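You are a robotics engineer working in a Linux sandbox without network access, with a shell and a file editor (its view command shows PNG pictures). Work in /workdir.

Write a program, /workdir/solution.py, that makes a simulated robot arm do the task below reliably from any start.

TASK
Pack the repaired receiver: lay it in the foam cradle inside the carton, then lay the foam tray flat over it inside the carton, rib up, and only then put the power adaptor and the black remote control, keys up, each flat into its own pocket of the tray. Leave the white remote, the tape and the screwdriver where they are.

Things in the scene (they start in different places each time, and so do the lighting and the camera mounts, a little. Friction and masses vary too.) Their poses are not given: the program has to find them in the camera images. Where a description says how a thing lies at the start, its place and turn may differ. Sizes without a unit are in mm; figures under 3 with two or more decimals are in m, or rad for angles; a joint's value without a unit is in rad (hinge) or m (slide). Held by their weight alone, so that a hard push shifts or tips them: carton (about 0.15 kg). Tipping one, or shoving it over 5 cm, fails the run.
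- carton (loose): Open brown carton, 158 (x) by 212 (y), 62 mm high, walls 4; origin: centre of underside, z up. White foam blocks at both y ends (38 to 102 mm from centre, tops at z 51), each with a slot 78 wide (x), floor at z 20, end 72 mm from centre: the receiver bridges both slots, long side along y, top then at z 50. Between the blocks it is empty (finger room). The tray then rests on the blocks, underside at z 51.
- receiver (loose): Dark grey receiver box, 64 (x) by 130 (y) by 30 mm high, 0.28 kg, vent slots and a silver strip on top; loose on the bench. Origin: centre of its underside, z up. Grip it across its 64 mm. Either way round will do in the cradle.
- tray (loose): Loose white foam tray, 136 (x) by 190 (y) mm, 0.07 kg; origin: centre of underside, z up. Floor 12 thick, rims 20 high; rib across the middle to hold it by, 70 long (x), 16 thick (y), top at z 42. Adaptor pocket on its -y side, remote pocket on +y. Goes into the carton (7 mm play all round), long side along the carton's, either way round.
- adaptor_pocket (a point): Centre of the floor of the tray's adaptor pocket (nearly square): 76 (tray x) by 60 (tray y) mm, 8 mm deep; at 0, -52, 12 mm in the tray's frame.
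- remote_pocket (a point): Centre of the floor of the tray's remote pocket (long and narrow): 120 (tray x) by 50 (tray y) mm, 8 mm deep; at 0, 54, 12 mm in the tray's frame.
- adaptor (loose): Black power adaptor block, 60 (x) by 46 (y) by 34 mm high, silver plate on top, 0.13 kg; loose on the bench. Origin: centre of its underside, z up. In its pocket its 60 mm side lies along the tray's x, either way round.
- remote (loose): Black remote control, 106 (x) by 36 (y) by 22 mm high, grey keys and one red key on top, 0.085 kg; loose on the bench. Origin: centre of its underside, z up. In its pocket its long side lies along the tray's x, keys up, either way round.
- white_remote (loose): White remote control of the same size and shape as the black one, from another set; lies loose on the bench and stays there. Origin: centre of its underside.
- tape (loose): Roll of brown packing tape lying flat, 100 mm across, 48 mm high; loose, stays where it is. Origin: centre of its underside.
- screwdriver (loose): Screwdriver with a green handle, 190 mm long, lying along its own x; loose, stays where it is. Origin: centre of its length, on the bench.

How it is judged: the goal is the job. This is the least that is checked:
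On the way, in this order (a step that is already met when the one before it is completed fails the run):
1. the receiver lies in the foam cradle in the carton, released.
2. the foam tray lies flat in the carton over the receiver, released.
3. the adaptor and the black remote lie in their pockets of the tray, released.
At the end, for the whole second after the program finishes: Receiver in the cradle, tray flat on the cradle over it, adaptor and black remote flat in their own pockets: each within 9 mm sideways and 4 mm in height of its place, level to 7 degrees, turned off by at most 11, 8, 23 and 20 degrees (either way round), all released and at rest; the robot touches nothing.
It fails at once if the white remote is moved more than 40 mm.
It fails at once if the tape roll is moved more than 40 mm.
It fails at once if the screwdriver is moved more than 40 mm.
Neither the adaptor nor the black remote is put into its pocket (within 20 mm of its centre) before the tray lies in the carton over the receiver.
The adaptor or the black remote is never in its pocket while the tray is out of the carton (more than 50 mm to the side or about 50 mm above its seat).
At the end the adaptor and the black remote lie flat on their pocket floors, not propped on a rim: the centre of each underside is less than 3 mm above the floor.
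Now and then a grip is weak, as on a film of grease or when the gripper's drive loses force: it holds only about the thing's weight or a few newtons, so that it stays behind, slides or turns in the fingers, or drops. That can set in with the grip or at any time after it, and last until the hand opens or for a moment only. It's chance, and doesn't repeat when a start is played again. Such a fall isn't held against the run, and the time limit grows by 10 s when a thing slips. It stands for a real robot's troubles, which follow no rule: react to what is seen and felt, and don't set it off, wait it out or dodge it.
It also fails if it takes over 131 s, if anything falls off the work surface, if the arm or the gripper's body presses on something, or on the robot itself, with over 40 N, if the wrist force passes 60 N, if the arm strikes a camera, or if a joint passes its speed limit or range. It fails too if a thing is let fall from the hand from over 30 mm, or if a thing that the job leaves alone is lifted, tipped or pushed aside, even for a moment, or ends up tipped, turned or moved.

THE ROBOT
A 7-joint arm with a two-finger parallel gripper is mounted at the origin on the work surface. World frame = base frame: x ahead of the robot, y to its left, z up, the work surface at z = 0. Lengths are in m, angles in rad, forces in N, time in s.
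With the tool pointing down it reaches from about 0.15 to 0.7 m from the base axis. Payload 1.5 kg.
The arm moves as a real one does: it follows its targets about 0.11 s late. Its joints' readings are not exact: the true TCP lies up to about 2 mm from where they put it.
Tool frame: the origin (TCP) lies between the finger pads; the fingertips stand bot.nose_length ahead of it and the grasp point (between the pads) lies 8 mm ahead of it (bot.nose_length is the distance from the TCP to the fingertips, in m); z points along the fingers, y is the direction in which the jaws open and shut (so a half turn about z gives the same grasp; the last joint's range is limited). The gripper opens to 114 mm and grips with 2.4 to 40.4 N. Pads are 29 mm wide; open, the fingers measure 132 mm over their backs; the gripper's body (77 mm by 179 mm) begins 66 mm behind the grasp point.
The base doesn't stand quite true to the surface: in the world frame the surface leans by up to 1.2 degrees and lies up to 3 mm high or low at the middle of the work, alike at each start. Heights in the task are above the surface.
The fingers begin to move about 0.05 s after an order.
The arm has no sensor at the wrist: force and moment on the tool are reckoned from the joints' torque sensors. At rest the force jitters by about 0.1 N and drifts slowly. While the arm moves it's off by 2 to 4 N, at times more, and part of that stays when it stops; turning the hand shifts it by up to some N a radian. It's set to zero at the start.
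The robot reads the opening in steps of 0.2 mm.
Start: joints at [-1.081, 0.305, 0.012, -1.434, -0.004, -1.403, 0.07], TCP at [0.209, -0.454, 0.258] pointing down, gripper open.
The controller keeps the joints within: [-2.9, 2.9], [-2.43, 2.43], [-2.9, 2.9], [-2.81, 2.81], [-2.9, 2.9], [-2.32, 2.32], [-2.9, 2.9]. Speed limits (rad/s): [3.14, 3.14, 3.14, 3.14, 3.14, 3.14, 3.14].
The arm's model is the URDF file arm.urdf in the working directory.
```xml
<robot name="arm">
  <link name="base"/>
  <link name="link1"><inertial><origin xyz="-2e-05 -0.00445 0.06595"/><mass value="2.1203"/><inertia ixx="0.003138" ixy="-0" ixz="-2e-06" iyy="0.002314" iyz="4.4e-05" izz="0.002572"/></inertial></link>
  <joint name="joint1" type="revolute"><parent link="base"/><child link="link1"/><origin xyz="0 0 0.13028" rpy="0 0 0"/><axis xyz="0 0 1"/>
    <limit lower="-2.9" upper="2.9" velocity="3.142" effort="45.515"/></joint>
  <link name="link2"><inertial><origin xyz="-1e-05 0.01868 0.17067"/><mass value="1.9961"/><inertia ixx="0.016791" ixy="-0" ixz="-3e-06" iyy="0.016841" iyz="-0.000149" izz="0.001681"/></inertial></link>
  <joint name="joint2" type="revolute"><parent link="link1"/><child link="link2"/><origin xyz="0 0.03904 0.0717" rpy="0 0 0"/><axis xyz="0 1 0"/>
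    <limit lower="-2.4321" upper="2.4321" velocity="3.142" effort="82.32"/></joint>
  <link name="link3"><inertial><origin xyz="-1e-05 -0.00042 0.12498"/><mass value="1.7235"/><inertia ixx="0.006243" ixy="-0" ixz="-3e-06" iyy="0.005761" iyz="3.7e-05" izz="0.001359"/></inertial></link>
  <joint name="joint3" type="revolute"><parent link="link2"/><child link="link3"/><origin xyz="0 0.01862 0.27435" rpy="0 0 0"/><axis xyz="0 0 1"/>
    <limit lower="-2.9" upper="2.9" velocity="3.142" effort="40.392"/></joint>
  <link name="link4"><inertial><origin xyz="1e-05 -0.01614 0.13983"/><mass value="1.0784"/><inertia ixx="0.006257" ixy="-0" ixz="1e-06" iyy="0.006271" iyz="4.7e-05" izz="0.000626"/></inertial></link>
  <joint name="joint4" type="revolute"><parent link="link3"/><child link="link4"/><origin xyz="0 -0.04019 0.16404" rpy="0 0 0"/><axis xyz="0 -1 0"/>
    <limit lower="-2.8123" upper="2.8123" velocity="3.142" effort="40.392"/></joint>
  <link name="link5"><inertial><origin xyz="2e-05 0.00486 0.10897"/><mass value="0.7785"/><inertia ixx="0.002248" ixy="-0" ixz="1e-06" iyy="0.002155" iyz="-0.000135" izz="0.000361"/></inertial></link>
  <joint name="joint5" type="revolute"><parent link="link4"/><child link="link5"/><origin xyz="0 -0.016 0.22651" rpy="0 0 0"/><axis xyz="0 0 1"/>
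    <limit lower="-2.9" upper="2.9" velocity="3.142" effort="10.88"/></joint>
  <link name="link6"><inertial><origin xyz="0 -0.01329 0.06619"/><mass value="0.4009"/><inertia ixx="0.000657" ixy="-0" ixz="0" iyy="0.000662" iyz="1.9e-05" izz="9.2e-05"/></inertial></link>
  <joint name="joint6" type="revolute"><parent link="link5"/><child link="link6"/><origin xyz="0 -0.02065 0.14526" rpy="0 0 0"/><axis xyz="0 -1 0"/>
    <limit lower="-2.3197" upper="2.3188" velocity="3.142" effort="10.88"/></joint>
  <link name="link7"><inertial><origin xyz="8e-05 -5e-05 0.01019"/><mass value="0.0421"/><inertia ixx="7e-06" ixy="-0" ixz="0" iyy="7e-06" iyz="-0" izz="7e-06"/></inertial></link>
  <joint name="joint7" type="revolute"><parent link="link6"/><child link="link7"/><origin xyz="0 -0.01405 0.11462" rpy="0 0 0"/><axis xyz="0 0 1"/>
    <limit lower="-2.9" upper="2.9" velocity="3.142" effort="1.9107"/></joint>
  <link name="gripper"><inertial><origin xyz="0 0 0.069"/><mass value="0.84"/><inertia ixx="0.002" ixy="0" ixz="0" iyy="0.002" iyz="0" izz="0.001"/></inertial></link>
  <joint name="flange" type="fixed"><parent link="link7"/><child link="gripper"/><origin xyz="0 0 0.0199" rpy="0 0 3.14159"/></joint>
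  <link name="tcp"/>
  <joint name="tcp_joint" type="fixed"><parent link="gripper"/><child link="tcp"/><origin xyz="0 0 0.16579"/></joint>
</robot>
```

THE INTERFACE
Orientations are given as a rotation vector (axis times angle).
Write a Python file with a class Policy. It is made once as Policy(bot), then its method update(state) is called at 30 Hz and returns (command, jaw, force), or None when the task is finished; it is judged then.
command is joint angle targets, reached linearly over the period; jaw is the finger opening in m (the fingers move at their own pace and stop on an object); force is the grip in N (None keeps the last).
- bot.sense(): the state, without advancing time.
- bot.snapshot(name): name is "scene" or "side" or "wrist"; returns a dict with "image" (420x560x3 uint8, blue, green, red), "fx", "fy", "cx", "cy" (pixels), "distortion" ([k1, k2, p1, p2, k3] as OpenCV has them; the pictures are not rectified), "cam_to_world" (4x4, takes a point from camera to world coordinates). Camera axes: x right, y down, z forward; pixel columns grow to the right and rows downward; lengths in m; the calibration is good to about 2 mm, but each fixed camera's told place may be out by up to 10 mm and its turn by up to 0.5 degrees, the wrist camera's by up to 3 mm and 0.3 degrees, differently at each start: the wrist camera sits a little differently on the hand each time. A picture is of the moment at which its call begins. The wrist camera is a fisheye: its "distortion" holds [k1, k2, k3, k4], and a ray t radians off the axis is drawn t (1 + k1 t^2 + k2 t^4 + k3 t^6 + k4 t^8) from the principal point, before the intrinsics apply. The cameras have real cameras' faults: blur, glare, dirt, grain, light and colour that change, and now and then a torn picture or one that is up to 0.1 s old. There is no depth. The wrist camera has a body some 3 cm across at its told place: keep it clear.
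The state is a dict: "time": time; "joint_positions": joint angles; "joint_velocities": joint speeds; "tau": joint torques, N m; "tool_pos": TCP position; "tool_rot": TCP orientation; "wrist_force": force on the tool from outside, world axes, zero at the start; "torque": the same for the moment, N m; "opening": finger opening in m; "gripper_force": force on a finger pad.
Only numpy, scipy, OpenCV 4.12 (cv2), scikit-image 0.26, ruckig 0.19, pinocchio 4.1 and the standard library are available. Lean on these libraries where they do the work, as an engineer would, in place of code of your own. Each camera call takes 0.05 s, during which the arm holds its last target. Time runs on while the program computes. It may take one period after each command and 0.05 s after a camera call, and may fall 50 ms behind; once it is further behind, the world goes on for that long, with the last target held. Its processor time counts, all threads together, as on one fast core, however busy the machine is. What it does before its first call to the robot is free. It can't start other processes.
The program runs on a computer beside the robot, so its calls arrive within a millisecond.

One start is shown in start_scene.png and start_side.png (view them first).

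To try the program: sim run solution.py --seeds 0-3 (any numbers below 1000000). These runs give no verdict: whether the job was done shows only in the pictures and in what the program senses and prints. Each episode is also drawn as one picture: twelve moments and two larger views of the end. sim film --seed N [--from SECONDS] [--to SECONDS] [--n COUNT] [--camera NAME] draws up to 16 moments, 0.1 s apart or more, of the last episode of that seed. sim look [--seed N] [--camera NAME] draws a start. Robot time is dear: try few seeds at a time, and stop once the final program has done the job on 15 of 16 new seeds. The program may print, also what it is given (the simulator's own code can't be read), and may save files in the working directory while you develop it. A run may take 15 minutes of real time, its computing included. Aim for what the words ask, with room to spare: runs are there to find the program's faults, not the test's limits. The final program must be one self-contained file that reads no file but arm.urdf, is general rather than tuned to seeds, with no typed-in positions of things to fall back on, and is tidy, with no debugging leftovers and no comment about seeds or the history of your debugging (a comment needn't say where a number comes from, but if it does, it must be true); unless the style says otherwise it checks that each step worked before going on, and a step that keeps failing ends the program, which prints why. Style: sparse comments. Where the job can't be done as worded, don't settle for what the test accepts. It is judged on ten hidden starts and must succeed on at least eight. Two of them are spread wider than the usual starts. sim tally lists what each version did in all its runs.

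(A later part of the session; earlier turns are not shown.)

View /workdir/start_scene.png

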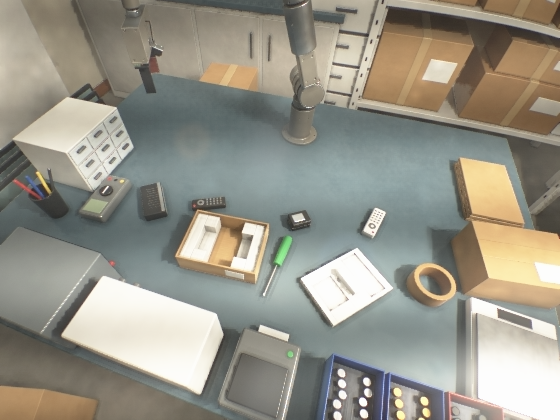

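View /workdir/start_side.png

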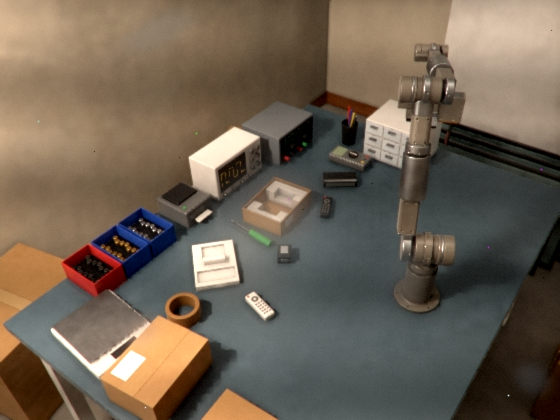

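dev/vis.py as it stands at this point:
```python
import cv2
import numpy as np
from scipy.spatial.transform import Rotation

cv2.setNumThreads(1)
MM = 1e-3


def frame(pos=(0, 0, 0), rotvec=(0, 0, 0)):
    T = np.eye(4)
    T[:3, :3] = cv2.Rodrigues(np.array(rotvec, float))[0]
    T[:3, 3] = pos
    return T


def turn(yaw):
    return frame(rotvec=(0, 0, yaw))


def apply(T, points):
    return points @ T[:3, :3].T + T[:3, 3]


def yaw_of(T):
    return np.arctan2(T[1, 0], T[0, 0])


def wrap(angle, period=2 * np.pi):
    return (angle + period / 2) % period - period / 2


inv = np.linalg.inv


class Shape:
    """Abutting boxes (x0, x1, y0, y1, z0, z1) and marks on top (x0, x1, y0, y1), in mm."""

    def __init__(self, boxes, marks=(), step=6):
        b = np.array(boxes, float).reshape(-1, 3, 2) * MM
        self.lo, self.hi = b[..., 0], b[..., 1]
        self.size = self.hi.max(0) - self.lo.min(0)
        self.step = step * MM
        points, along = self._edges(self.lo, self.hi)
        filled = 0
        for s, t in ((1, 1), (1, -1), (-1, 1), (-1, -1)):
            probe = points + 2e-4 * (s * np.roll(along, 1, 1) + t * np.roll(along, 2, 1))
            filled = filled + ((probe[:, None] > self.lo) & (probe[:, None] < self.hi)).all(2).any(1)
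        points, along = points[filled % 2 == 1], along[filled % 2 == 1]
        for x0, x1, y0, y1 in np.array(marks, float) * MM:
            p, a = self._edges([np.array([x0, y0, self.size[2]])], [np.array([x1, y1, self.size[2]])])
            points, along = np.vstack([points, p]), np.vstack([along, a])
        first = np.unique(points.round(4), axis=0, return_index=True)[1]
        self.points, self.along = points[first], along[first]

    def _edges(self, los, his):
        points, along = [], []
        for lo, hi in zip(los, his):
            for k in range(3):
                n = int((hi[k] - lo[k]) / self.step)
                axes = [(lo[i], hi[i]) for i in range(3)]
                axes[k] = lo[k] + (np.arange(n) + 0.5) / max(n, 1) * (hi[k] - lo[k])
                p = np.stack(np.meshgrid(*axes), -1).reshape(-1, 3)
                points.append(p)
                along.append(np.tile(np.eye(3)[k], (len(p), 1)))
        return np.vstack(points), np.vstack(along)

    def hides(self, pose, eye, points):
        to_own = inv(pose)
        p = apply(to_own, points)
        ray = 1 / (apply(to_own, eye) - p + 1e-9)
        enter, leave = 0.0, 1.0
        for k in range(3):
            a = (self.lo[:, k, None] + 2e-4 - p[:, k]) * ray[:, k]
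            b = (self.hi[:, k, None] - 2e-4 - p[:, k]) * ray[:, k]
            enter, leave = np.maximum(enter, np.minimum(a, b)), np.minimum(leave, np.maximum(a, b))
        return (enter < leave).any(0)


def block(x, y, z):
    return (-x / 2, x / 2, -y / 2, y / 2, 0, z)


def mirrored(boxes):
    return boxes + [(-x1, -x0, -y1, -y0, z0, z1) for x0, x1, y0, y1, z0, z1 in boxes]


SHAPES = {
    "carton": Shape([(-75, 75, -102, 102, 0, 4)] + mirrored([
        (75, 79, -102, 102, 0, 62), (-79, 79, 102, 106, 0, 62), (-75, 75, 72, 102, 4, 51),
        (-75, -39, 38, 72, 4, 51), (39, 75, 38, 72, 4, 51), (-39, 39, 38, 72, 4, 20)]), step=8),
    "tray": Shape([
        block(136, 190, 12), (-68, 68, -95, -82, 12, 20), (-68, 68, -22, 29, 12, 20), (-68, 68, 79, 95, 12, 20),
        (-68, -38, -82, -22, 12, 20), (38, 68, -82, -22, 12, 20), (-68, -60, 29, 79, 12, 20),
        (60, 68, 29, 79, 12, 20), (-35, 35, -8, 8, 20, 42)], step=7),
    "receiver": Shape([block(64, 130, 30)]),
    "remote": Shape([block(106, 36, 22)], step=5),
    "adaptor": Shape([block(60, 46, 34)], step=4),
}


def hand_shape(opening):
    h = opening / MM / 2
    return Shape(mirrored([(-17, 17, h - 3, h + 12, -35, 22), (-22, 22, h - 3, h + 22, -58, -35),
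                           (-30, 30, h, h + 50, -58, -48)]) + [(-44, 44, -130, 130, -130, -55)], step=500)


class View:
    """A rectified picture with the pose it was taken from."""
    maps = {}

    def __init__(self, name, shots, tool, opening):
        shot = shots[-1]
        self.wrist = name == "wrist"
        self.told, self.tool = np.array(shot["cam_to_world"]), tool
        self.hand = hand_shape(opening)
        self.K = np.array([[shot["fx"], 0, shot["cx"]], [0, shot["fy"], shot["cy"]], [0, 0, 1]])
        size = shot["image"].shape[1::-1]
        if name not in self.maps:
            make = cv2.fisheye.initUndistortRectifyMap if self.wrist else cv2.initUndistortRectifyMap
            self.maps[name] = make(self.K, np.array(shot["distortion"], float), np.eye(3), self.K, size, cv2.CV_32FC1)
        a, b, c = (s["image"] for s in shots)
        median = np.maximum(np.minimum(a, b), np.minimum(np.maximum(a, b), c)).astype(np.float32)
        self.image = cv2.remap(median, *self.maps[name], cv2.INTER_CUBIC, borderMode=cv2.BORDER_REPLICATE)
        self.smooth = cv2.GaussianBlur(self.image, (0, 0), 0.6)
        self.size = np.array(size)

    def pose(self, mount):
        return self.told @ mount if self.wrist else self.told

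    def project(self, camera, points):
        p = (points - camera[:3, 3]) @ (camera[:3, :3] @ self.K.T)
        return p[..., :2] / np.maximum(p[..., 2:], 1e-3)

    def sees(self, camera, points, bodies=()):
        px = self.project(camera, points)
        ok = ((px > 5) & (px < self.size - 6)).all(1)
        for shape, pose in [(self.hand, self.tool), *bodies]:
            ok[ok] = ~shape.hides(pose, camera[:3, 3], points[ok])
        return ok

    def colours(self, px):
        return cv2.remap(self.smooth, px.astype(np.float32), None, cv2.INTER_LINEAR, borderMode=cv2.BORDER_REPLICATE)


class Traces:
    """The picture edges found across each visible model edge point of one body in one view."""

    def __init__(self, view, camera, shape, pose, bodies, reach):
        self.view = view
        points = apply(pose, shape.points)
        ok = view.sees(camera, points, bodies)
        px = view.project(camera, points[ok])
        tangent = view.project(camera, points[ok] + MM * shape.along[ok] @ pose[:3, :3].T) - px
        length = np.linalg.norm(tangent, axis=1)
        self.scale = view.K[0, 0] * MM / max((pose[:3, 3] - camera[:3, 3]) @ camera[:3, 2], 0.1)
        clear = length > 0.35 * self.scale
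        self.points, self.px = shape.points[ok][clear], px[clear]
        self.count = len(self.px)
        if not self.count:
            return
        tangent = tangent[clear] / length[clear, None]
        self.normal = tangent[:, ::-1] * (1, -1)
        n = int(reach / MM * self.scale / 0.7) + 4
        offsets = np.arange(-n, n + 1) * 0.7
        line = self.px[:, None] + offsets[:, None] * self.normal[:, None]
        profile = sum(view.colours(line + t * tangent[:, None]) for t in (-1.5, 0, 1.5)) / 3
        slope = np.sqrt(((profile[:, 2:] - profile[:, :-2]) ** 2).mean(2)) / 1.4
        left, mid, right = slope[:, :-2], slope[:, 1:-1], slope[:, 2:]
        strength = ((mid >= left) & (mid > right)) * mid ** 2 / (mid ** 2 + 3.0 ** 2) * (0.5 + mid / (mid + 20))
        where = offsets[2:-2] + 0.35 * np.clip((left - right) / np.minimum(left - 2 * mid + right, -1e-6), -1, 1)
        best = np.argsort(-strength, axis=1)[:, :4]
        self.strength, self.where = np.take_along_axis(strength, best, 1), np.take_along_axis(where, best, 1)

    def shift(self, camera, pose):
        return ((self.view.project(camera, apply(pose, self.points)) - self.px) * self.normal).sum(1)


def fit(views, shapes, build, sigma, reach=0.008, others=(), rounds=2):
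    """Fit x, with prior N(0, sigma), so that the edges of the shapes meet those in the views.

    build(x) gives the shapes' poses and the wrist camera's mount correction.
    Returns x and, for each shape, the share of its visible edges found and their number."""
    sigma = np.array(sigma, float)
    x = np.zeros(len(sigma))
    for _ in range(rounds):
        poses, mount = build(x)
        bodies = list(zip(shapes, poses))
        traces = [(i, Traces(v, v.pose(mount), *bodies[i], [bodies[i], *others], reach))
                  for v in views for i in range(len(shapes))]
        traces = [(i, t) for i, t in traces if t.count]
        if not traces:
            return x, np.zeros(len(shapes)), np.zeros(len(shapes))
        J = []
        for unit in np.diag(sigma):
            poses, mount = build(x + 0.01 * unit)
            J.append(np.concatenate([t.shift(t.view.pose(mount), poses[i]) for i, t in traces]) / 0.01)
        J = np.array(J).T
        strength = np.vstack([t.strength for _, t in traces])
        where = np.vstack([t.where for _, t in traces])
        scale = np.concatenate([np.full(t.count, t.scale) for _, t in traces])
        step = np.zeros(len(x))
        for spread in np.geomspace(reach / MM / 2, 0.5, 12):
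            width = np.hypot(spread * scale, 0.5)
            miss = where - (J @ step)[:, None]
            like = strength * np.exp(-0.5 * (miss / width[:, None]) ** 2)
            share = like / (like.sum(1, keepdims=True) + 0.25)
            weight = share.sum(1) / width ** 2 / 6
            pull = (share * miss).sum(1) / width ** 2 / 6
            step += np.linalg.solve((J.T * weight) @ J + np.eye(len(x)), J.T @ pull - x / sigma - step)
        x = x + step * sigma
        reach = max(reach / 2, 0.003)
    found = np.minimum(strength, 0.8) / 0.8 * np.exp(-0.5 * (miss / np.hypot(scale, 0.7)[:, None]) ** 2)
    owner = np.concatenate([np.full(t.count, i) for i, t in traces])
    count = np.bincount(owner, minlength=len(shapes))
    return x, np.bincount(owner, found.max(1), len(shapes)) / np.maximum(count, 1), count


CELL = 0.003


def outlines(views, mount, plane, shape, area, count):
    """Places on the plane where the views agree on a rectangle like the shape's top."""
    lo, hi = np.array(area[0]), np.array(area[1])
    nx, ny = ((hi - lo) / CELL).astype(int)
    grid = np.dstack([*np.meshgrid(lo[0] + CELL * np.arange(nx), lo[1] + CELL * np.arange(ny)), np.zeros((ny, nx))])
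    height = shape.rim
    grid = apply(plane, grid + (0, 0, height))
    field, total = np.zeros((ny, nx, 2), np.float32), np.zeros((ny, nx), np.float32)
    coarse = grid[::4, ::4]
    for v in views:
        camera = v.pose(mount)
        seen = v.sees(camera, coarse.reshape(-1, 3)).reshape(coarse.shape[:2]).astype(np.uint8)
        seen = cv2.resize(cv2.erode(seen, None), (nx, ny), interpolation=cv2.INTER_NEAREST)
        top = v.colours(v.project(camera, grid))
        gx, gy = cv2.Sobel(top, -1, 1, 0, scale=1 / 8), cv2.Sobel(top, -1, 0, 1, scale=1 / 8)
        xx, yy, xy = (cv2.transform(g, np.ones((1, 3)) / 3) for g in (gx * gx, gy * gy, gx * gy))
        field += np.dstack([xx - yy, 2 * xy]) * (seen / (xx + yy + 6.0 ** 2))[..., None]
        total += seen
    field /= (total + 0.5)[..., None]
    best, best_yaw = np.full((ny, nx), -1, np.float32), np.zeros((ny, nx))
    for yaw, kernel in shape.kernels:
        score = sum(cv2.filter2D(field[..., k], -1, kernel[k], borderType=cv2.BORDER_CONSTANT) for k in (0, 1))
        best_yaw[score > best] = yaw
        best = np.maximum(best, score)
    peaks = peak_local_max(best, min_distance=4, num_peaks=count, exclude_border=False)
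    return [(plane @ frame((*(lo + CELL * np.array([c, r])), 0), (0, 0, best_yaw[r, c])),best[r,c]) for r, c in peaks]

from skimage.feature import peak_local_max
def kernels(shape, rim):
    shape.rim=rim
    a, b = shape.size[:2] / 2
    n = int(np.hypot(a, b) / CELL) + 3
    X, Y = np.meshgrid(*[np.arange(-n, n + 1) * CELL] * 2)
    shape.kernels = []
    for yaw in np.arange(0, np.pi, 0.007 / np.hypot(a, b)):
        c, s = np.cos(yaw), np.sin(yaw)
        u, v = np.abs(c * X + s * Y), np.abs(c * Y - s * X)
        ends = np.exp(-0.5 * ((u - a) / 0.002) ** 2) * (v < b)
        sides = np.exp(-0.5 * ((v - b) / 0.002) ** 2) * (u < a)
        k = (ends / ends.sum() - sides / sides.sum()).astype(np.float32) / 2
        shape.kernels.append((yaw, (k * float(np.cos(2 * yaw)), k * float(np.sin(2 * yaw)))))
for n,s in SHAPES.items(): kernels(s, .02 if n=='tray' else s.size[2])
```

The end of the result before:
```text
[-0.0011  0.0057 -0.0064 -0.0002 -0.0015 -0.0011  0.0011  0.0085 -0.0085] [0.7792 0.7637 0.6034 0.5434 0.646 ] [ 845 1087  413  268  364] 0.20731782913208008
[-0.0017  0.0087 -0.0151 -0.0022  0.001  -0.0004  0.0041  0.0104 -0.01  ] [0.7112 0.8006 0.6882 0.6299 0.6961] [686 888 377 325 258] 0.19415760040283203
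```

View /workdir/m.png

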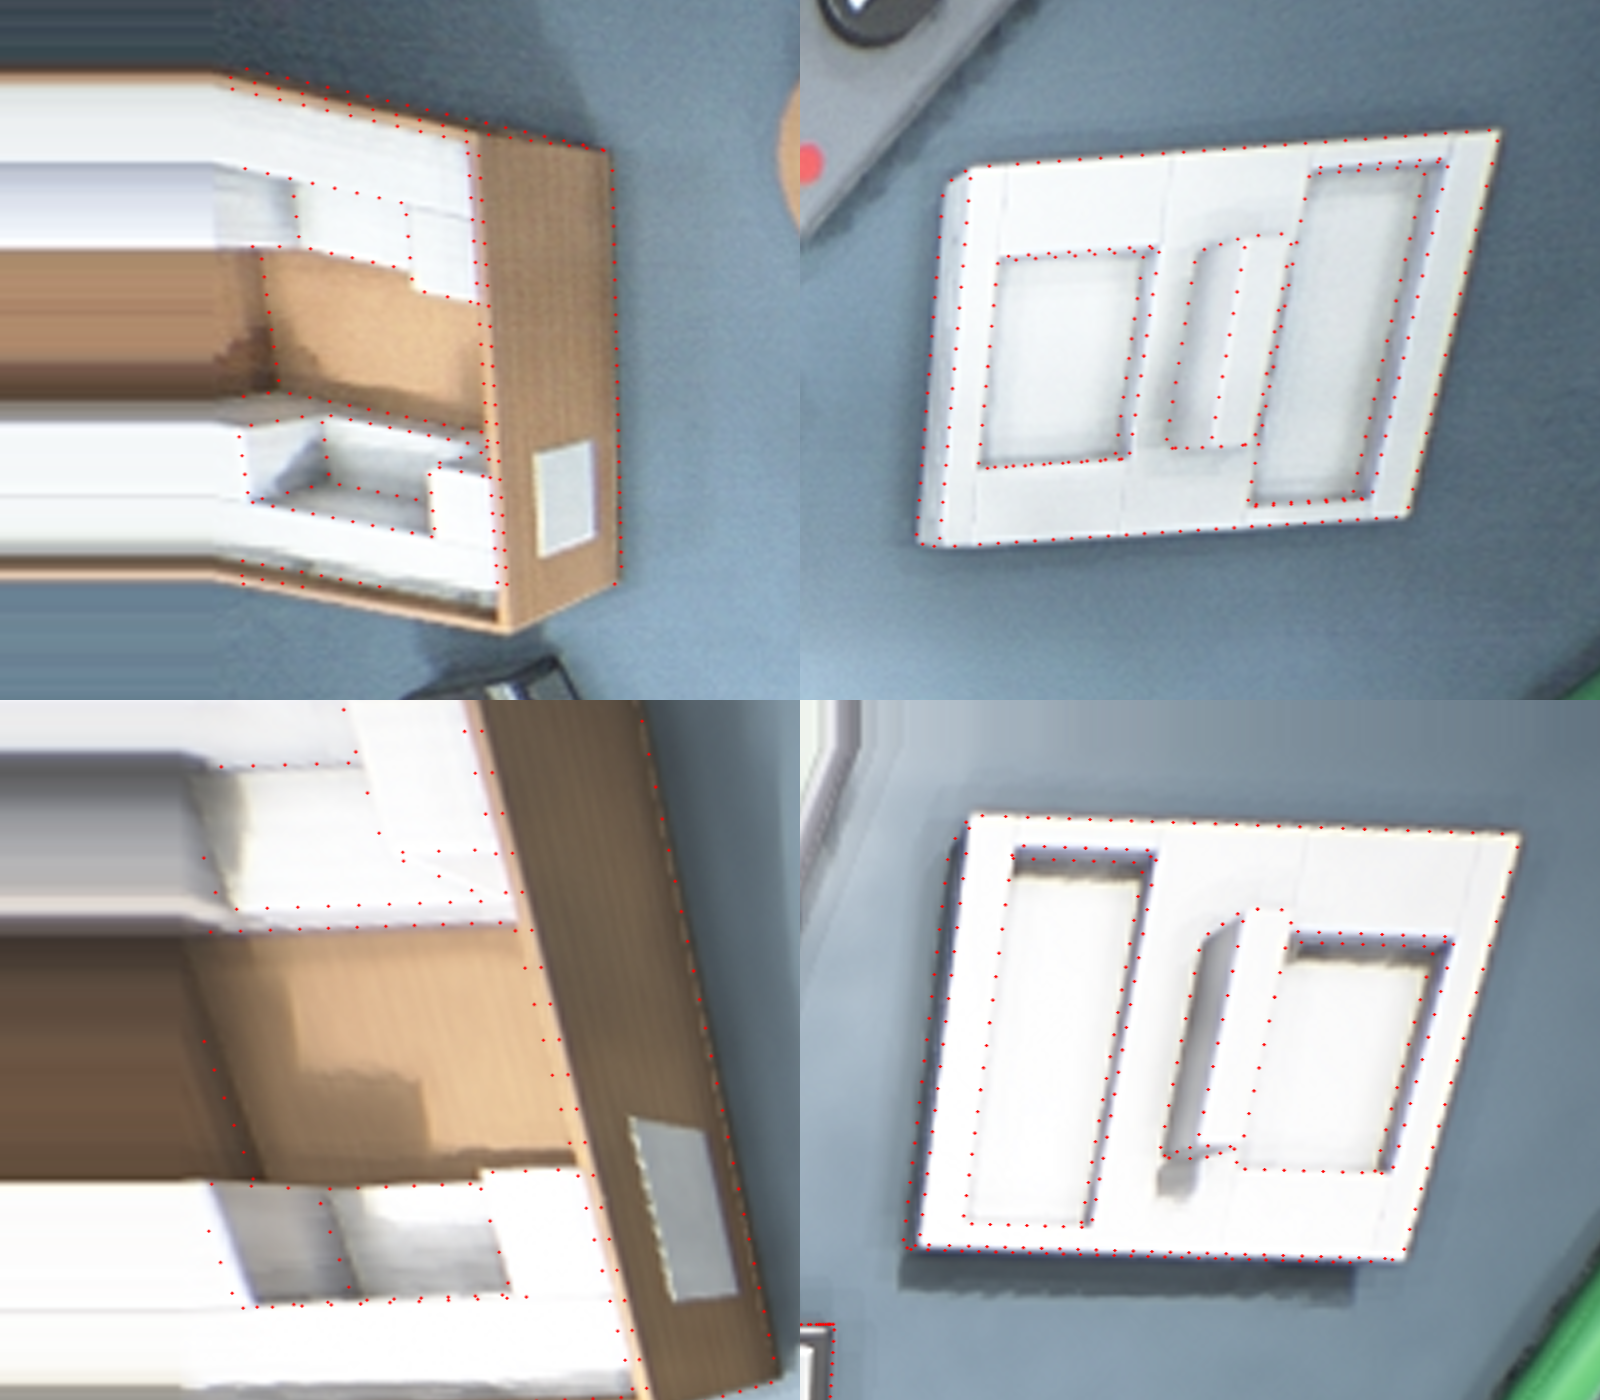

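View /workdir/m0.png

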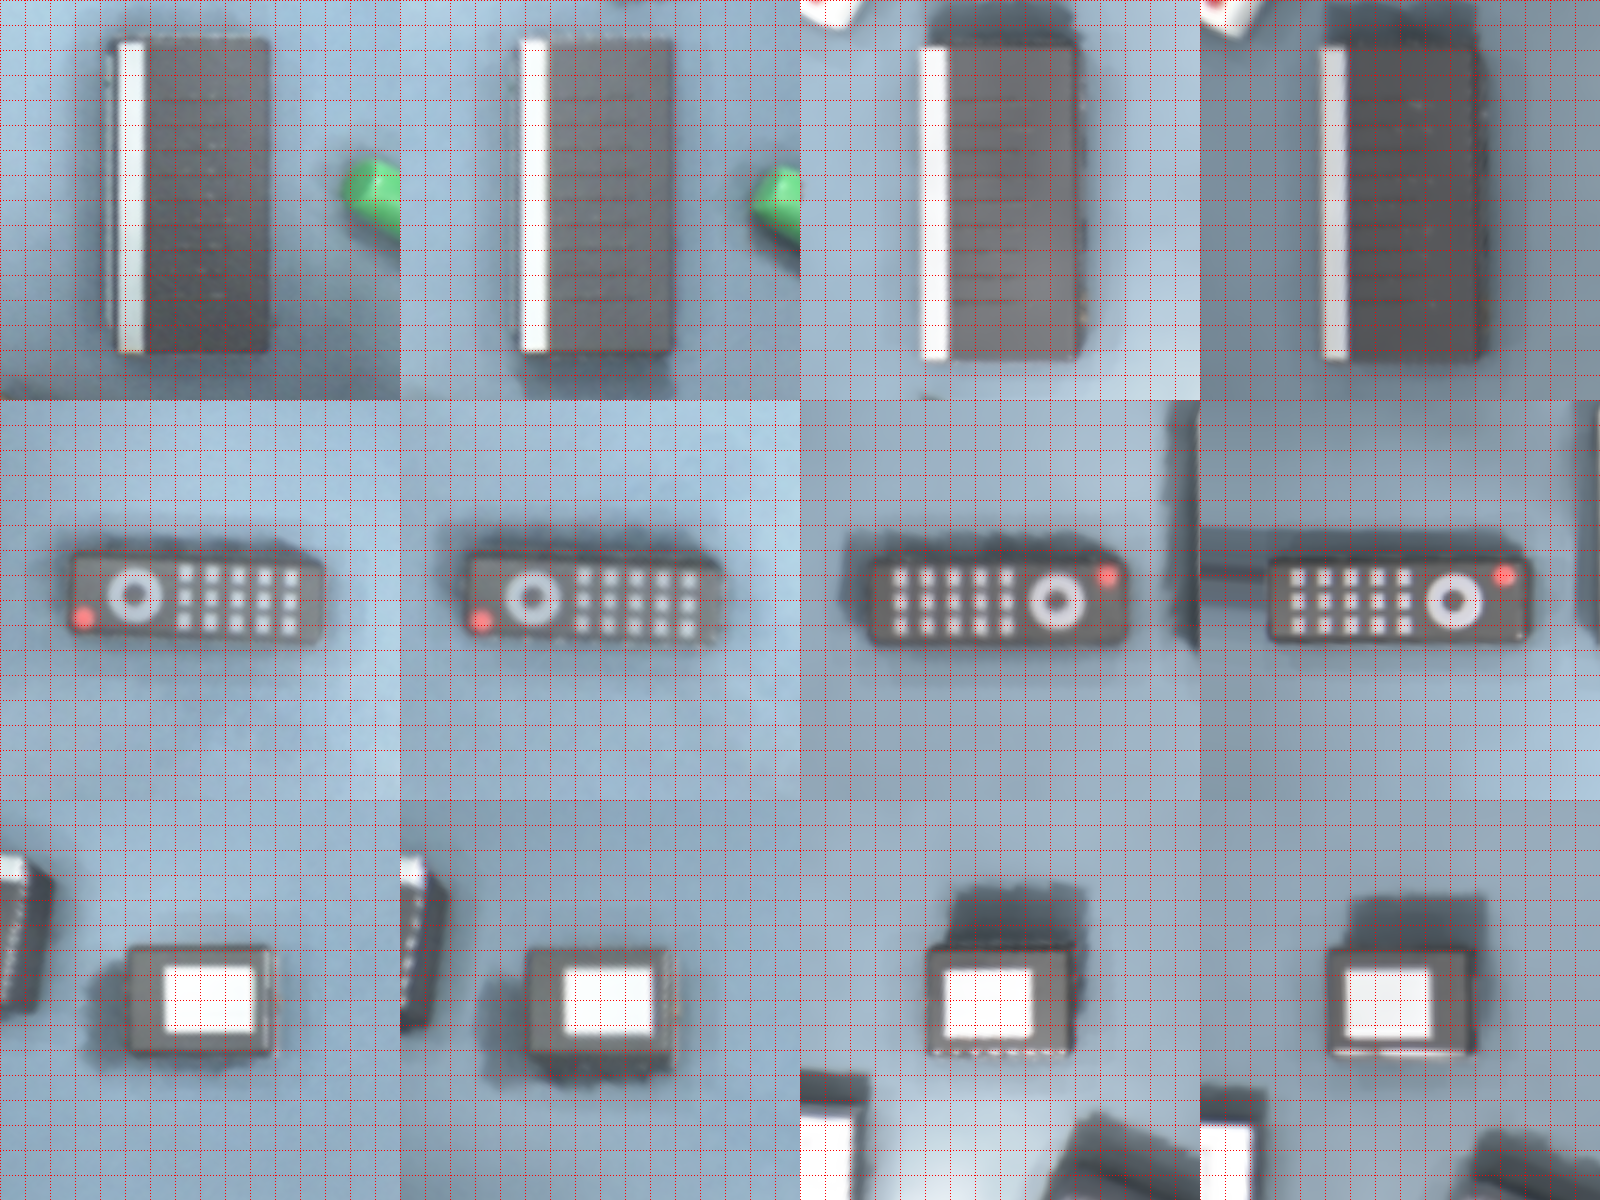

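```bash
cd /workdir; python3 - <<'E'
s=open('dev/vis.py').read()
s=s[:s.index('CELL = 0.003')]
s=s.replace('''import cv2
import numpy as np
from scipy.spatial.transform import Rotation
''','''"""Pack the receiver, the tray, the adaptor and the black remote into the carton.

Things are found by fitting box models to the edges in wrist camera pictures."""
import cv2
import numpy as np
import pinocchio as pin
from ruckig import InputParameter, Ruckig, Trajectory
from scipy.interpolate import CubicSpline
from skimage.feature import peak_local_max
''')
s=s.replace('np.array(marks, float) * MM','np.array(marks, float).reshape(-1, 4) * MM')
s=s.replace('Shape([block(64, 130, 30)])','Shape([block(64, 130, 30)], [(-31, -21, -63, 63)])')
s=s.replace('Shape([block(106, 36, 22)], step=5)','''Shape([block(106, 36, 22)], [(x - 3, x + 3, y - 3, y + 3) for x in np.linspace(-40, 2.4, 5)
                                           for y in (-10, 0, 10)], step=5)''')
s=s.replace('Shape([block(60, 46, 34)], step=4)','Shape([block(60, 46, 34)], [(-14, 22, -13.5, 13.5)], step=4)')
open('dev/a.py','w').write(s)
E
cat > dev/b.py <<'E'
def outlines(views, mount, plane, size, area, count):
    """Poses on the plane where the views agree on the top of a box of this size."""
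    cell = 0.004
    lo, hi = np.array(area)
    nx, ny = ((hi - lo) / cell).astype(int)
    grid = np.dstack([*np.meshgrid(lo[0] + cell * np.arange(nx), lo[1] + cell * np.arange(ny)),
                      np.full((ny, nx), size[2])])
    grid = apply(plane, grid)
    field, total = np.zeros((ny, nx, 2), np.float32), np.zeros((ny, nx), np.float32)
    coarse = grid[::3, ::3]
    for v in views:
        camera = v.pose(mount)
        seen = v.sees(camera, coarse.reshape(-1, 3)).reshape(coarse.shape[:2]).astype(np.uint8)
        seen = cv2.resize(cv2.erode(seen, None), (nx, ny), interpolation=cv2.INTER_NEAREST)
        top = v.colours(v.project(camera, grid))
        gx, gy = cv2.Sobel(top, -1, 1, 0, scale=1 / 8), cv2.Sobel(top, -1, 0, 1, scale=1 / 8)
        xx, yy, xy = (cv2.transform(g, np.ones((1, 3)) / 3) for g in (gx * gx, gy * gy, gx * gy))
        field += np.dstack([xx - yy, 2 * xy]) * (seen / (xx + yy + 5.0 ** 2))[..., None]
        total += seen
    field /= (total + 0.5)[..., None]
    a, b = size[0] / 2, size[1] / 2
    n = int(np.hypot(a, b) / cell) + 3
    X, Y = np.meshgrid(*[np.arange(-n, n + 1) * cell] * 2)
    best, best_yaw = np.full((ny, nx), -1, np.float32), np.zeros((ny, nx))
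    for yaw in np.arange(0, np.pi, 0.008 / np.hypot(a, b)):
        c, s = np.cos(yaw), np.sin(yaw)
        u, v = np.abs(c * X + s * Y), np.abs(c * Y - s * X)
        ends = np.exp(-0.5 * ((u - a) / 0.0025) ** 2) * (v < b)
        sides = np.exp(-0.5 * ((v - b) / 0.0025) ** 2) * (u < a)
        aligned = field @ np.float32([np.cos(2 * yaw), np.sin(2 * yaw)])
        score = cv2.filter2D(aligned, -1, np.float32(ends / ends.sum() - sides / sides.sum()),
                             borderType=cv2.BORDER_CONSTANT)
        best_yaw[score > best] = yaw
        best = np.maximum(best, score)
    peaks = peak_local_max(best, min_distance=2, num_peaks=count, exclude_border=False)
    return [plane @ frame((*(lo + cell * np.array([c, r])), 0), (0, 0, best_yaw[r, c])) for r, c in peaks]


def darkness(views, mount, shape, pose):
    """From -1, for a top much lighter than its surroundings, to 1."""
    unit = np.stack(np.meshgrid(*[np.linspace(-1, 1, 11)] * 2, [0]), -1).reshape(-1, 3)
    rim = unit[np.abs(unit).max(1) == 1]
    top = (0, 0, shape.size[2])
    inner = apply(pose, unit * (shape.size / 2 - 0.004) + top)
    outer = apply(pose, rim * (shape.size / 2 + 0.015) + top)
    votes = []
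    for v in views:
        camera = v.pose(mount)
        if v.sees(camera, inner).mean() > 0.9:
            a, b = (v.colours(v.project(camera, p)[None]).mean(2) for p in (inner, outer))
            votes.append(np.tanh((np.percentile(b, 60) - np.percentile(a, 35)) / 30))
    return np.mean(votes) if votes else 0.0


class Arm:
    JOINTS = [0, 1, 3, 4, 5, 6]

    def __init__(self):
        self.model = pin.buildModelFromUrdf("arm.urdf")
        self.data = self.model.createData()
        self.tcp = self.model.getFrameId("tcp")

    def pose(self, q):
        pin.framesForwardKinematics(self.model, self.data, q)
        return self.data.oMf[self.tcp].homogeneous

    def solve(self, pose, q):
        q = q.copy()
        for _ in range(40):
            error = pin.log6(pin.SE3(inv(self.pose(q)) @ pose)).vector
            if np.abs(error).max() < 1e-5:
                inside = (q > self.model.lowerPositionLimit + 0.04) & (q < self.model.upperPositionLimit - 0.04)
                return q if inside.all() and q[3] < -0.15 else None
            J = pin.computeFrameJacobian(self.model, self.data, q, self.tcp)[:, self.JOINTS]
            step = np.linalg.solve(J.T @ J + 1e-6 * np.eye(6), J.T @ error)
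            q[self.JOINTS] += step * min(1, 0.3 / np.abs(step).max())
        return None

    def path(self, q, goal):
        """Joint angles along a line in cylindrical coordinates, or None if out of reach."""
        start, end = cylindrical(self.pose(q)), cylindrical(goal)
        knots = [q]
        for u in np.linspace(0, 1, 13)[1:]:
            knots.append(self.solve(hand_pose(*(start + u * (end - start))), knots[-1]))
            if knots[-1] is None:
                return None
        return np.array(knots)


DOWN = frame(rotvec=(np.pi, 0, 0))


def hand_pose(radius, bearing, height, twist, lean_x=0.0, lean_y=0.0):
    return turn(bearing) @ frame((radius, 0, height), (lean_x, lean_y, 0)) @ turn(twist) @ DOWN


def cylindrical(pose):
    bearing = np.arctan2(pose[1, 3], pose[0, 3])
    own = turn(-bearing) @ pose @ DOWN
    axis = np.cross((0, 0, 1), own[:3, 2])
    lean = axis / np.sinc(np.arccos(min(own[2, 2], 1)) / np.pi)
    return np.array([own[0, 3], bearing, own[2, 3], yaw_of(frame(rotvec=-lean) @ own), *lean[:2]])


def raised(pose, height):
    return frame((0, 0, height)) @ pose


class Failure(Exception):
    pass


PERIOD = 1 / 30
OPEN = 0.114
GRIP = 30.0
BENCH = ((0.12, -0.6), (0.8, 0.6))
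SURVEY = [(0.48, -0.55, 0.24, -1.3), (0.52, -0.42, 0.28, 0), (0.50, 0, 0.28, 0), (0.52, 0.42, 0.28, 0),
          (0.48, 0.55, 0.24, 1.3), (0.44, -0.05, 0.24, 1.3)]
# thing: (what it goes into, its seat there, fingertip height above its underside, jaw direction, width)
JOB = {
    "receiver": ("carton", (0, 0, 0.020), 0.006, np.pi / 2, 0.064),
    "tray": ("carton", (0, 0, 0.051), 0.0235, 0, 0.016),
    "adaptor": ("tray", (0, -0.052, 0.012), 0.012, 0, 0.046),
    "remote": ("tray", (0, 0.054, 0.012), 0.0105, 0, 0.036),
}
DARK = ("receiver", "remote", "adaptor")


class Policy:
    def __init__(self, bot):
        self.bot = bot
        self.arm = Arm()
        self.q, self.jaw, self.state = None, OPEN, None
        self.mount, self.bench = np.eye(4), np.eye(4)
        self.poses = {}
        self.steps = self.run()

    def update(self, state):
        self.state = state
        if self.q is None:
            self.q = np.array(state["joint_positions"])
        try:
            next(self.steps)
        except StopIteration:
            return None
        except Failure as why:
            self.say(f"stopped: {why}")
            return None
        return self.q.copy(), self.jaw, GRIP

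    def say(self, text):
        print(f"{self.state['time']:5.1f} s  {text}")

    # Motion

    def tool(self):
        return frame(self.state["tool_pos"], self.state["tool_rot"])

    def wait(self, seconds):
        for _ in range(round(seconds / PERIOD)):
            yield

    def move(self, goal, speed=0.45, stop=lambda: False):
        """Returns False if stop() broke the move off."""
        knots = self.arm.path(self.q, goal)
        if knots is None:
            raise Failure(f"{goal[:3, 3].round(3)} is out of reach")
        path = CubicSpline(np.linspace(0, 1, len(knots)), knots)
        length = np.linalg.norm(goal[:3, 3] - self.arm.pose(self.q)[:3, 3]) + 1e-4
        swing = np.abs(path(path.x, 1)).max() + 1e-4
        limits = InputParameter(1)
        limits.current_position, limits.target_position = [0], [1]
        limits.max_velocity = [min(speed / length, 2.0 / swing)]
        limits.max_acceleration = [min(1.2 / length, 6.0 / swing)]
        limits.max_jerk = [limits.max_acceleration[0] * 8]
        timing = Trajectory(1)
        Ruckig(1).calculate(limits, timing)
        for t in np.arange(PERIOD, timing.duration + PERIOD, PERIOD):
            self.q = path(timing.at_time(min(t, timing.duration))[0][0])
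            yield
            if stop():
                return False
        return True

    def settle(self):
        for _ in range(15):
            yield
            if np.abs(self.state["joint_positions"] - self.q).max() < 0.003:
                break
        yield from self.wait(0.13)

    def pressing(self, limit):
        start = self.state["wrist_force"][2]
        return lambda: self.state["wrist_force"][2] - start > limit

    def set_jaw(self, opening):
        self.jaw = opening
        history = []
        while len(history) < 60 and (len(history) < 6 or np.ptp(history[-4:]) > 3e-4):
            yield
            history.append(self.state["opening"])

    # Seeing

    def look(self):
        yield from self.settle()
        shots = [self.bot.snapshot("wrist") for _ in range(3)]
        yield
        return View("wrist", shots, self.tool(), self.state["opening"])

    def bodies(self, *without):
        return [(SHAPES[n], p) for n, p in self.poses.items() if n not in without]

    def refine(self, name, pose, views, sigma, reach=0.008):
        x, quality, _ = fit(views, [SHAPES[name]], lambda x: ([pose @ frame(x[:3], x[3:])], self.mount),
                            sigma, reach, self.bodies(name))
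        return pose @ frame(x[:3], x[3:]), quality[0]

    def calibrate(self, views):
        """Fit the bench plane, the camera's mount and the things on the bench together."""
        flat = [inv(self.bench) @ p for p in self.poses.values()]
        flat = [frame((*p[:2, 3], 0), (0, 0, yaw_of(p))) for p in flat]

        def bench(x):
            return frame((0.5, 0, x[0]), (x[1], x[2], 0)) @ frame((-0.5, 0, 0))

        def build(x):
            poses = [bench(x) @ p @ frame((a, b, 0), (0, 0, c)) for p, (a, b, c) in zip(flat, x[9:].reshape(-1, 3))]
            return poses, frame(x[3:6], x[6:9])

        sigma = [0.003, 0.015, 0.015] + [0.002] * 3 + [0.005] * 3 + [0.01, 0.01, 0.1] * len(flat)
        x, quality, _ = fit(views, [SHAPES[n] for n in self.poses], build, sigma, rounds=3)
        poses, self.mount = build(x)
        self.bench, self.poses = bench(x), dict(zip(self.poses, poses))
        self.say(f"calibrated {x[:9].round(4)} {quality.round(2)}")

    def find(self, name, views):
        shape = SHAPES[name]
        size = (*shape.size[:2], 0.02 if name == "tray" else shape.size[2])
        found = []
        for guess in outlines(views, self.mount, self.bench, size, BENCH, 40 if name in DARK else 4):
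            if any((np.abs(apply(inv(p), guess[:3, 3])[:2]) < s.size[:2] / 2).all() for s, p in self.bodies(name)):
                continue
            dark = darkness(views, self.mount, shape, guess) if name in DARK else 0
            if dark < -0.2 or len(found) >= 12:
                continue
            for flip in (0, np.pi):
                pose, quality = self.refine(name, guess @ turn(flip), views, (0.01, 0.01, 0.003, 0.005, 0.005, 0.1))
                found.append((quality + 0.2 * dark, pose, dark))
        if not found:
            raise Failure(f"the {name} is nowhere to be seen")
        found.sort(key=lambda f: -f[0])
        self.say(f"{name} " + " | ".join(f"{f[1][:2, 3].round(3)} {yaw_of(f[1]):.2f} s={f[0]:.2f} d={f[2]:.1f}" for f in found[:4]))
        return found[0][1]

    def survey(self):
        views = [(yield from self.look())]
        for place in SURVEY:
            yield from self.move(hand_pose(*place))
            views.append((yield from self.look()))
        self.locate_all(views)

    def locate_all(self, views):
        for group in (("carton", "tray"), DARK):
            for name in group:
                self.poses[name] = self.find(name, views)
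            self.calibrate(views)

    def recheck(self, name, view):
        old = self.poses[name]
        self.poses[name], quality = self.refine(name, old, [view], (0.004, 0.004, 0.001, 0.003, 0.003, 0.04))
        d = inv(old) @ self.poses[name]
        self.say(f"recheck {name} {(d[:3, 3] / MM).round(1)} {np.degrees(yaw_of(d)):.1f} q={quality:.2f}")

    def in_hand(self, name, grasp, view):
        base = view.tool @ inv(grasp)
        x, quality, _ = fit([view], [SHAPES[name]], lambda x: ([view.tool @ frame(x[:3], x[3:]) @ inv(grasp)], self.mount),
                            (0.004, 0.002, 0.005, 0.01, 0.1, 0.02))
        self.say(f"in hand {name} {(x[:3] / MM).round(1)} {np.degrees(x[3:]).round(1)} q={quality[0]:.2f} open={self.state['opening']:.4f} f={self.state['gripper_force']:.1f}")
        return x

    # The job

    def seat(self, name):
        base, offset = JOB[name][:2]
        return self.poses[base] @ frame(offset)

    def choose(self, name):
        _, _, tips, jaw, _ = JOB[name]
        now = cylindrical(self.tool())[3]
        options = []
        for side in (0, np.pi):
            grasp = frame((0, 0, tips + self.bot.nose_length), (0, 0, jaw + side)) @ DOWN
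            for flip in (0, np.pi):
                a, b = (cylindrical(p @ grasp)[3] for p in (self.poses[name], self.seat(name) @ turn(flip)))
                cost = 0.5 * abs(a - now) + abs(b - a) + 20 * max(max(abs(a), abs(b)) - 2.5, 0)
                options.append((cost, grasp, flip))
        return min(options, key=lambda o: o[0])[1:]

    def transfer(self, name):
        base, _, _, _, width = JOB[name]
        grasp, flip = self.choose(name)
        self.jaw = width + 0.018
        over = self.poses[name] @ grasp
        yield from self.move(raised(over, max(0.13, self.tool()[2, 3] - 0.05) - over[2, 3]))
        yield from self.move(raised(over, 0.05))
        self.recheck(name, (yield from self.look()))
        yield from self.move(self.poses[name] @ grasp, 0.1, self.pressing(10))
        yield from self.settle()
        yield from self.set_jaw(0)
        self.in_hand(name, grasp, (yield from self.look()))
        here = self.arm.pose(self.q)
        lift = (0.085 if base == "carton" else 0.11)
        yield from self.move(raised(here, 0.02), 0.1)
        self.in_hand(name, grasp, (yield from self.look()))
        yield from self.move(raised(here, lift), 0.2)
        goal = self.seat(name) @ turn(flip) @ grasp
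        yield from self.move(raised(goal, lift - self.seat(name)[2, 3]), 0.35)
        view = yield from self.look()
        self.in_hand(name, grasp, view)
        self.poses[name] = view.tool @ inv(grasp)
        if name != "tray":
            self.recheck(base, view)
        goal = self.seat(name) @ turn(flip) @ grasp
        yield from self.move(raised(goal, 0.008), 0.06, self.pressing(8))
        yield from self.settle()
        ok = yield from self.move(raised(goal, -0.003), 0.012, self.pressing(4))
        self.say(f"placed {ok} dz={(self.tool()[2, 3] - goal[2, 3]) / MM:.1f}")
        self.q = self.arm.solve(raised(self.arm.pose(self.q), self.tool()[2, 3] - self.arm.pose(self.q)[2, 3]), self.q)
        yield from self.set_jaw(width + 0.012)
        self.poses[name] = goal @ inv(grasp)
        yield from self.move(raised(goal, 0.04), 0.15)
        self.jaw = OPEN
        yield from self.move(raised(goal, 0.10))
        view = yield from self.look()
        self.recheck(base, view)
        self.recheck(name, view)
        d = inv(self.seat(name) @ turn(flip)) @ self.poses[name]
        self.say(f"RESULT {name} {(d[:3, 3] / MM).round(1)} {np.degrees(yaw_of(d)):.1f}")

    def run(self):
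        yield from self.survey()
        for name in JOB:
            yield from self.transfer(name)
E
cat > dev/hooks.py <<'E'

import pickle as _pk
np.set_printoptions(suppress=True,linewidth=200)
_P=Policy
class Policy(_P):
    def __init__(s,bot):
        s._v=[];s._log=[];s._txt=[];super().__init__(bot)
        s._k=int(bot.snapshot('scene')['cam_to_world'][0,3]*1e6)
    def say(s,t):
        s._txt.append((s.state['time'],t));super().say(t)
    def look(s):
        v=yield from super().look()
        s._v.append(dict(t=s.state['time'],image=v.image.clip(0,255).astype(np.uint8),told=v.told,tool=v.tool,K=v.K,opening=s.state['opening'],poses=dict(s.poses),mount=s.mount,bench=s.bench))
        return v
    def update(s,st):
        try: r=super().update(st)
        except Exception:
            import traceback;traceback.print_exc();print(traceback.format_exc());r=None
        s._log.append((st,s.q,s.jaw))
        if r is None or st['time']>129:
            _pk.dump((s._v,s._log,s._txt),open(f'data/r_{s._k}.pkl','wb'))
        if r is None: print('KEY',s._k)
        return r
E
cat > dev/mk.sh <<'E'
cd /workdir; cat dev/a.py dev/b.py > solution.py; cat solution.py dev/hooks.py > dev/run.py
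E
sh dev/mk.sh; time sim run dev/run.py --seeds 0-1
```

```text
seed 0: ran (36.6 s, 2.07 s of it while the program computed)
  peaks (forces smoothed over 0.04 s; joint_speed as a share of its limit): {'wrist_N': 3.92, 'joint_speed': 0.66}
  printed:
     10.2 s  carton [0.628 0.29 ] -0.23 s=0.43 d=0.0 | [0.628 0.29 ] 2.91 s=0.43 d=0.0 | [0.619 0.249] -0.25 s=0.25 d=0.0 | [0.62  0.249] 2.89 s=0.25 d=0.0
     10.2 s  tray [ 0.655 -0.183] 2.80 s=0.28 d=0.0 | [ 0.655 -0.183] -0.34 s=0.25 d=0.0 | [ 0.636 -0.147] -1.91 s=0.16 d=0.0 | [ 0.636 -0.147] 1.23 s=0.16 d=0.0
     10.2 s  calibrated [-0.0003  0.0042 -0.0094 -0.0029 -0.0024 -0.0008 -0.0018  0.0096 -0.0083] [0.54 0.33]
     10.2 s  receiver [0.386 0.204] -2.33 s=0.61 d=0.1 | [0.402 0.189] -2.32 s=0.57 d=0.2 | [0.386 0.204] 0.82 s=0.56 d=0.1 | [0.401 0.189] 0.82 s=0.52 d=0.2
     10.2 s  remote [ 0.534 -0.089] 1.27 s=0.79 d=0.6 | [ 0.533 -0.094] -1.87 s=0.70 d=0.6 | [0.772 0.108] 1.69 s=0.43 d=0.7 | [ 0.485 -0.443] -2.98 s=0.41 d=0.4
     10.2 s  adaptor [0.761 0.494] -1.23 s=0.58 d=0.8 | [0.761 0.494] 1.91 s=0.57 d=0.8 | [0.323 0.383] 2.85 s=0.55 d=0.4 | [0.323 0.383] -0.30 s=0.54 d=0.4
     10.2 s  calibrated [-0.0011  0.0043 -0.0147 -0.0027 -0.0022 -0.0011 -0.0006  0.0095 -0.0081] [0.53 0.33 0.6  0.68 0.35]
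     14.5 s  recheck receiver [-0.4  2.8 -0.4] 0.3 q=0.67
     16.1 s  in hand receiver [-2.6 -0.3 -0.8] [-0.  -2.8 -0.5] q=0.80 open=0.0640 f=29.9
     16.9 s  in hand receiver [-2.5 -0.5 -0.5] [-0.  -3.1 -0.6] q=0.75 open=0.0640 f=29.9
     19.3 s  in hand receiver [-1.5 -0.4 -2.5] [-0.  -7.3 -0.3] q=0.74 open=0.0640 f=29.9
     19.3 s  recheck carton [ 1.6 -1.5  0.3] -0.1 q=0.45
     21.5 s  placed True dz=-1.9
     23.4 s  recheck carton [-0.2  0.4  0.2] 0.2 q=0.47
     23.4 s  recheck receiver [-0.1  0.  -0.2] 0.7 q=0.73
     23.4 s  RESULT receiver [-0.3  0.4 -0.4] 0.5
     26.0 s  recheck tray [-1.6  1.9  0.3] -0.3 q=0.54
     28.1 s  in hand tray [ 1.7 -0.7 -1.8] [ 0.1 -3.4 -0.4] q=0.70 open=0.0158 f=29.9
     28.9 s  in hand tray [ 1.8 -1.  -1.8] [ 0.1 -3.5 -0.2] q=0.67 open=0.0158 f=29.9
     31.8 s  in hand tray [ 1.9 -0.6 -1.9] [ 0.1 -3.1 -0.7] q=0.65 open=0.0158 f=29.9
     33.4 s  placed False dz=0.5
     35.3 s  recheck carton [-0.   0.4  0.2] -0.2 q=0.87
     35.3 s  recheck tray [-0.3 -0.3  0.4] 0.5 q=0.47
     35.3 s  RESULT tray [-0.3  0.2  0.2] 0.8
     35.3 s  stopped: [0.757 0.501 0.147] is out of reach
    KEY 926867
seed 1: ran (58.63 s, 1.32 s of it while the program computed)
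  peaks (forces smoothed over 0.04 s; joint_speed as a share of its limit): {'wrist_N': 3.7, 'joint_speed': 0.66}
  printed:
     10.2 s  carton [ 0.606 -0.303] 0.22 s=0.55 d=0.0 | [ 0.606 -0.303] -2.92 s=0.55 d=0.0 | [ 0.569 -0.284] 1.81 s=0.26 d=0.0 | [ 0.569 -0.284] -1.33 s=0.26 d=0.0
     10.2 s  tray [0.554 0.212] -2.22 s=0.44 d=0.0 | [0.555 0.213] 0.91 s=0.36 d=0.0 | [0.545 0.251] 2.47 s=0.23 d=0.0 | [0.546 0.251] -0.67 s=0.23 d=0.0
     10.2 s  calibrated [-0.0004  0.0081 -0.0016  0.0002 -0.0017 -0.0008 -0.0001  0.0077 -0.0075] [0.78 0.6 ]
     10.2 s  receiver [ 0.515 -0.095] 0.64 s=0.80 d=0.9 | [ 0.514 -0.095] -2.50 s=0.65 d=0.9 | [ 0.409 -0.475] 2.44 s=0.40 d=0.9 | [ 0.41  -0.475] -0.72 s=0.40 d=0.9
     10.2 s  remote [ 0.324 -0.304] -0.16 s=0.93 d=0.9 | [ 0.324 -0.304] 2.98 s=0.78 d=0.9 | [0.503 0.394] -3.02 s=0.56 d=0.8 | [0.503 0.395] 0.12 s=0.52 d=0.8
     10.2 s  adaptor [0.441 0.028] 2.37 s=0.83 d=0.9 | [0.441 0.028] -0.76 s=0.73 d=0.9 | [0.526 0.397] -3.04 s=0.52 d=1.0 | [0.526 0.397] 0.10 s=0.48 d=1.0
     10.2 s  calibrated [-0.0003  0.008  -0.0006  0.0004 -0.0018 -0.0008 -0.0001  0.0076 -0.0076] [0.78 0.6  0.62 0.7  0.66]
     13.7 s  recheck receiver [-1.1 -0.  -0.4] -0.2 q=0.84
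     15.3 s  in hand receiver [-1.8 -0.8  0.4] [ 0.  -5.1 -0.7] q=0.85 open=0.0640 f=13.6
     16.1 s  in hand receiver [0.5 0.9 8.8] [-0.  -3.4  0. ] q=0.79 open=0.0636 f=13.6
     18.4 s  in hand receiver [-2.4 -1.   0.3] [ 0.  -0.7 -0.2] q=0.42 open=0.0004 f=0.0
     18.4 s  recheck carton [-1.1 -0.6  0.1] 0.0 q=0.84
     20.7 s  placed True dz=-2.3
     23.2 s  recheck carton [0.5 0.2 0.3] -0.0 q=0.83
     23.2 s  recheck receiver [ 0.8  2.9 -0.1] 0.1 q=0.40
     23.2 s  RESULT receiver [ 0.3  2.7 -0.4] 0.1
     25.7 s  recheck tray [-0.2  0.6 -0.7] -0.1 q=0.79
     27.3 s  in hand tray [ 1.3 -0.7 -1.8] [-0.2 -3.3 -0.4] q=0.85 open=0.0158 f=29.9
     28.2 s  in hand tray [ 1.3 -0.7 -1.6] [-0.2 -3.4 -0.4] q=0.85 open=0.0158 f=29.9
     31.1 s  in hand tray [ 0.3 -1.  -0.1] [-0.1 -0.  -0.4] q=0.79 open=0.0158 f=29.9
     32.8 s  placed False dz=0.4
     34.7 s  recheck carton [0.7 0.2 0.6] 0.0 q=0.94
     34.7 s  recheck tray [-0.3 -0.8  0.4] 0.5 q=0.84
     34.7 s  RESULT tray [ 0.5 -0.6 -0.2] 0.5
     37.2 s  recheck adaptor [ 0.6  0.1 -0.2] 0.2 q=0.68
     38.8 s  in hand adaptor [ 0.5  0.9 -1. ] [ 0.  -1.  -0.1] q=0.64 open=0.0458 f=30.0
     39.6 s  in hand adaptor [-0.9 -0.3  2.5] [-0.1 -0.4 -0.3] q=0.77 open=0.0458 f=30.0
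     42.5 s  in hand adaptor [ 1.8 -0.2  3.8] [-0.  -3.1 -0. ] q=0.87 open=0.0458 f=30.0
     42.5 s  recheck tray [-0.4 -0.3  0. ] -0.2 q=0.82
     44.4 s  placed False dz=0.4
     46.3 s  recheck tray [-0.2  0.  -0.2] 0.1 q=0.83
     46.3 s  recheck adaptor [-2.6 -1.4 -0.2] 1.0 q=0.87
     46.3 s  RESULT adaptor [-2.5 -1.4  0. ] 1.0
     48.5 s  recheck remote [ 0.6 -1.   0.1] -0.6 q=0.63
     50.1 s  in hand remote [-0.6 -0.3  4.2] [-0.   0.1  0. ] q=0.69 open=0.0358 f=30.0
     51.0 s  in hand remote [-0.9 -0.   3. ] [-0.   0.9 -0. ] q=0.66 open=0.0358 f=30.0
     53.5 s  in hand remote [0.8 0.6 0.4] [-0.  3.  0.] q=0.84 open=0.0358 f=30.0
     53.5 s  recheck tray [0.4 0.4 0.2] 0.3 q=0.85
     55.4 s  placed False dz=1.0
     57.3 s  recheck tray [-0.1 -0.1  0. ] -0.1 q=0.90
     57.3 s  recheck remote [-0.   1.2 -0.2] 0.4 q=0.78
     57.3 s  RESULT remote [-0.1  1.1 -0.2] 0.4
    KEY 931658
seed 0 drawn, picture: /workdir/pics/film_8_0.png
seed 1 drawn, picture: /workdir/pics/film_8_1.png
2 run

real	2m53.500s
user	0m0.048s
sys	0m0.023s
```

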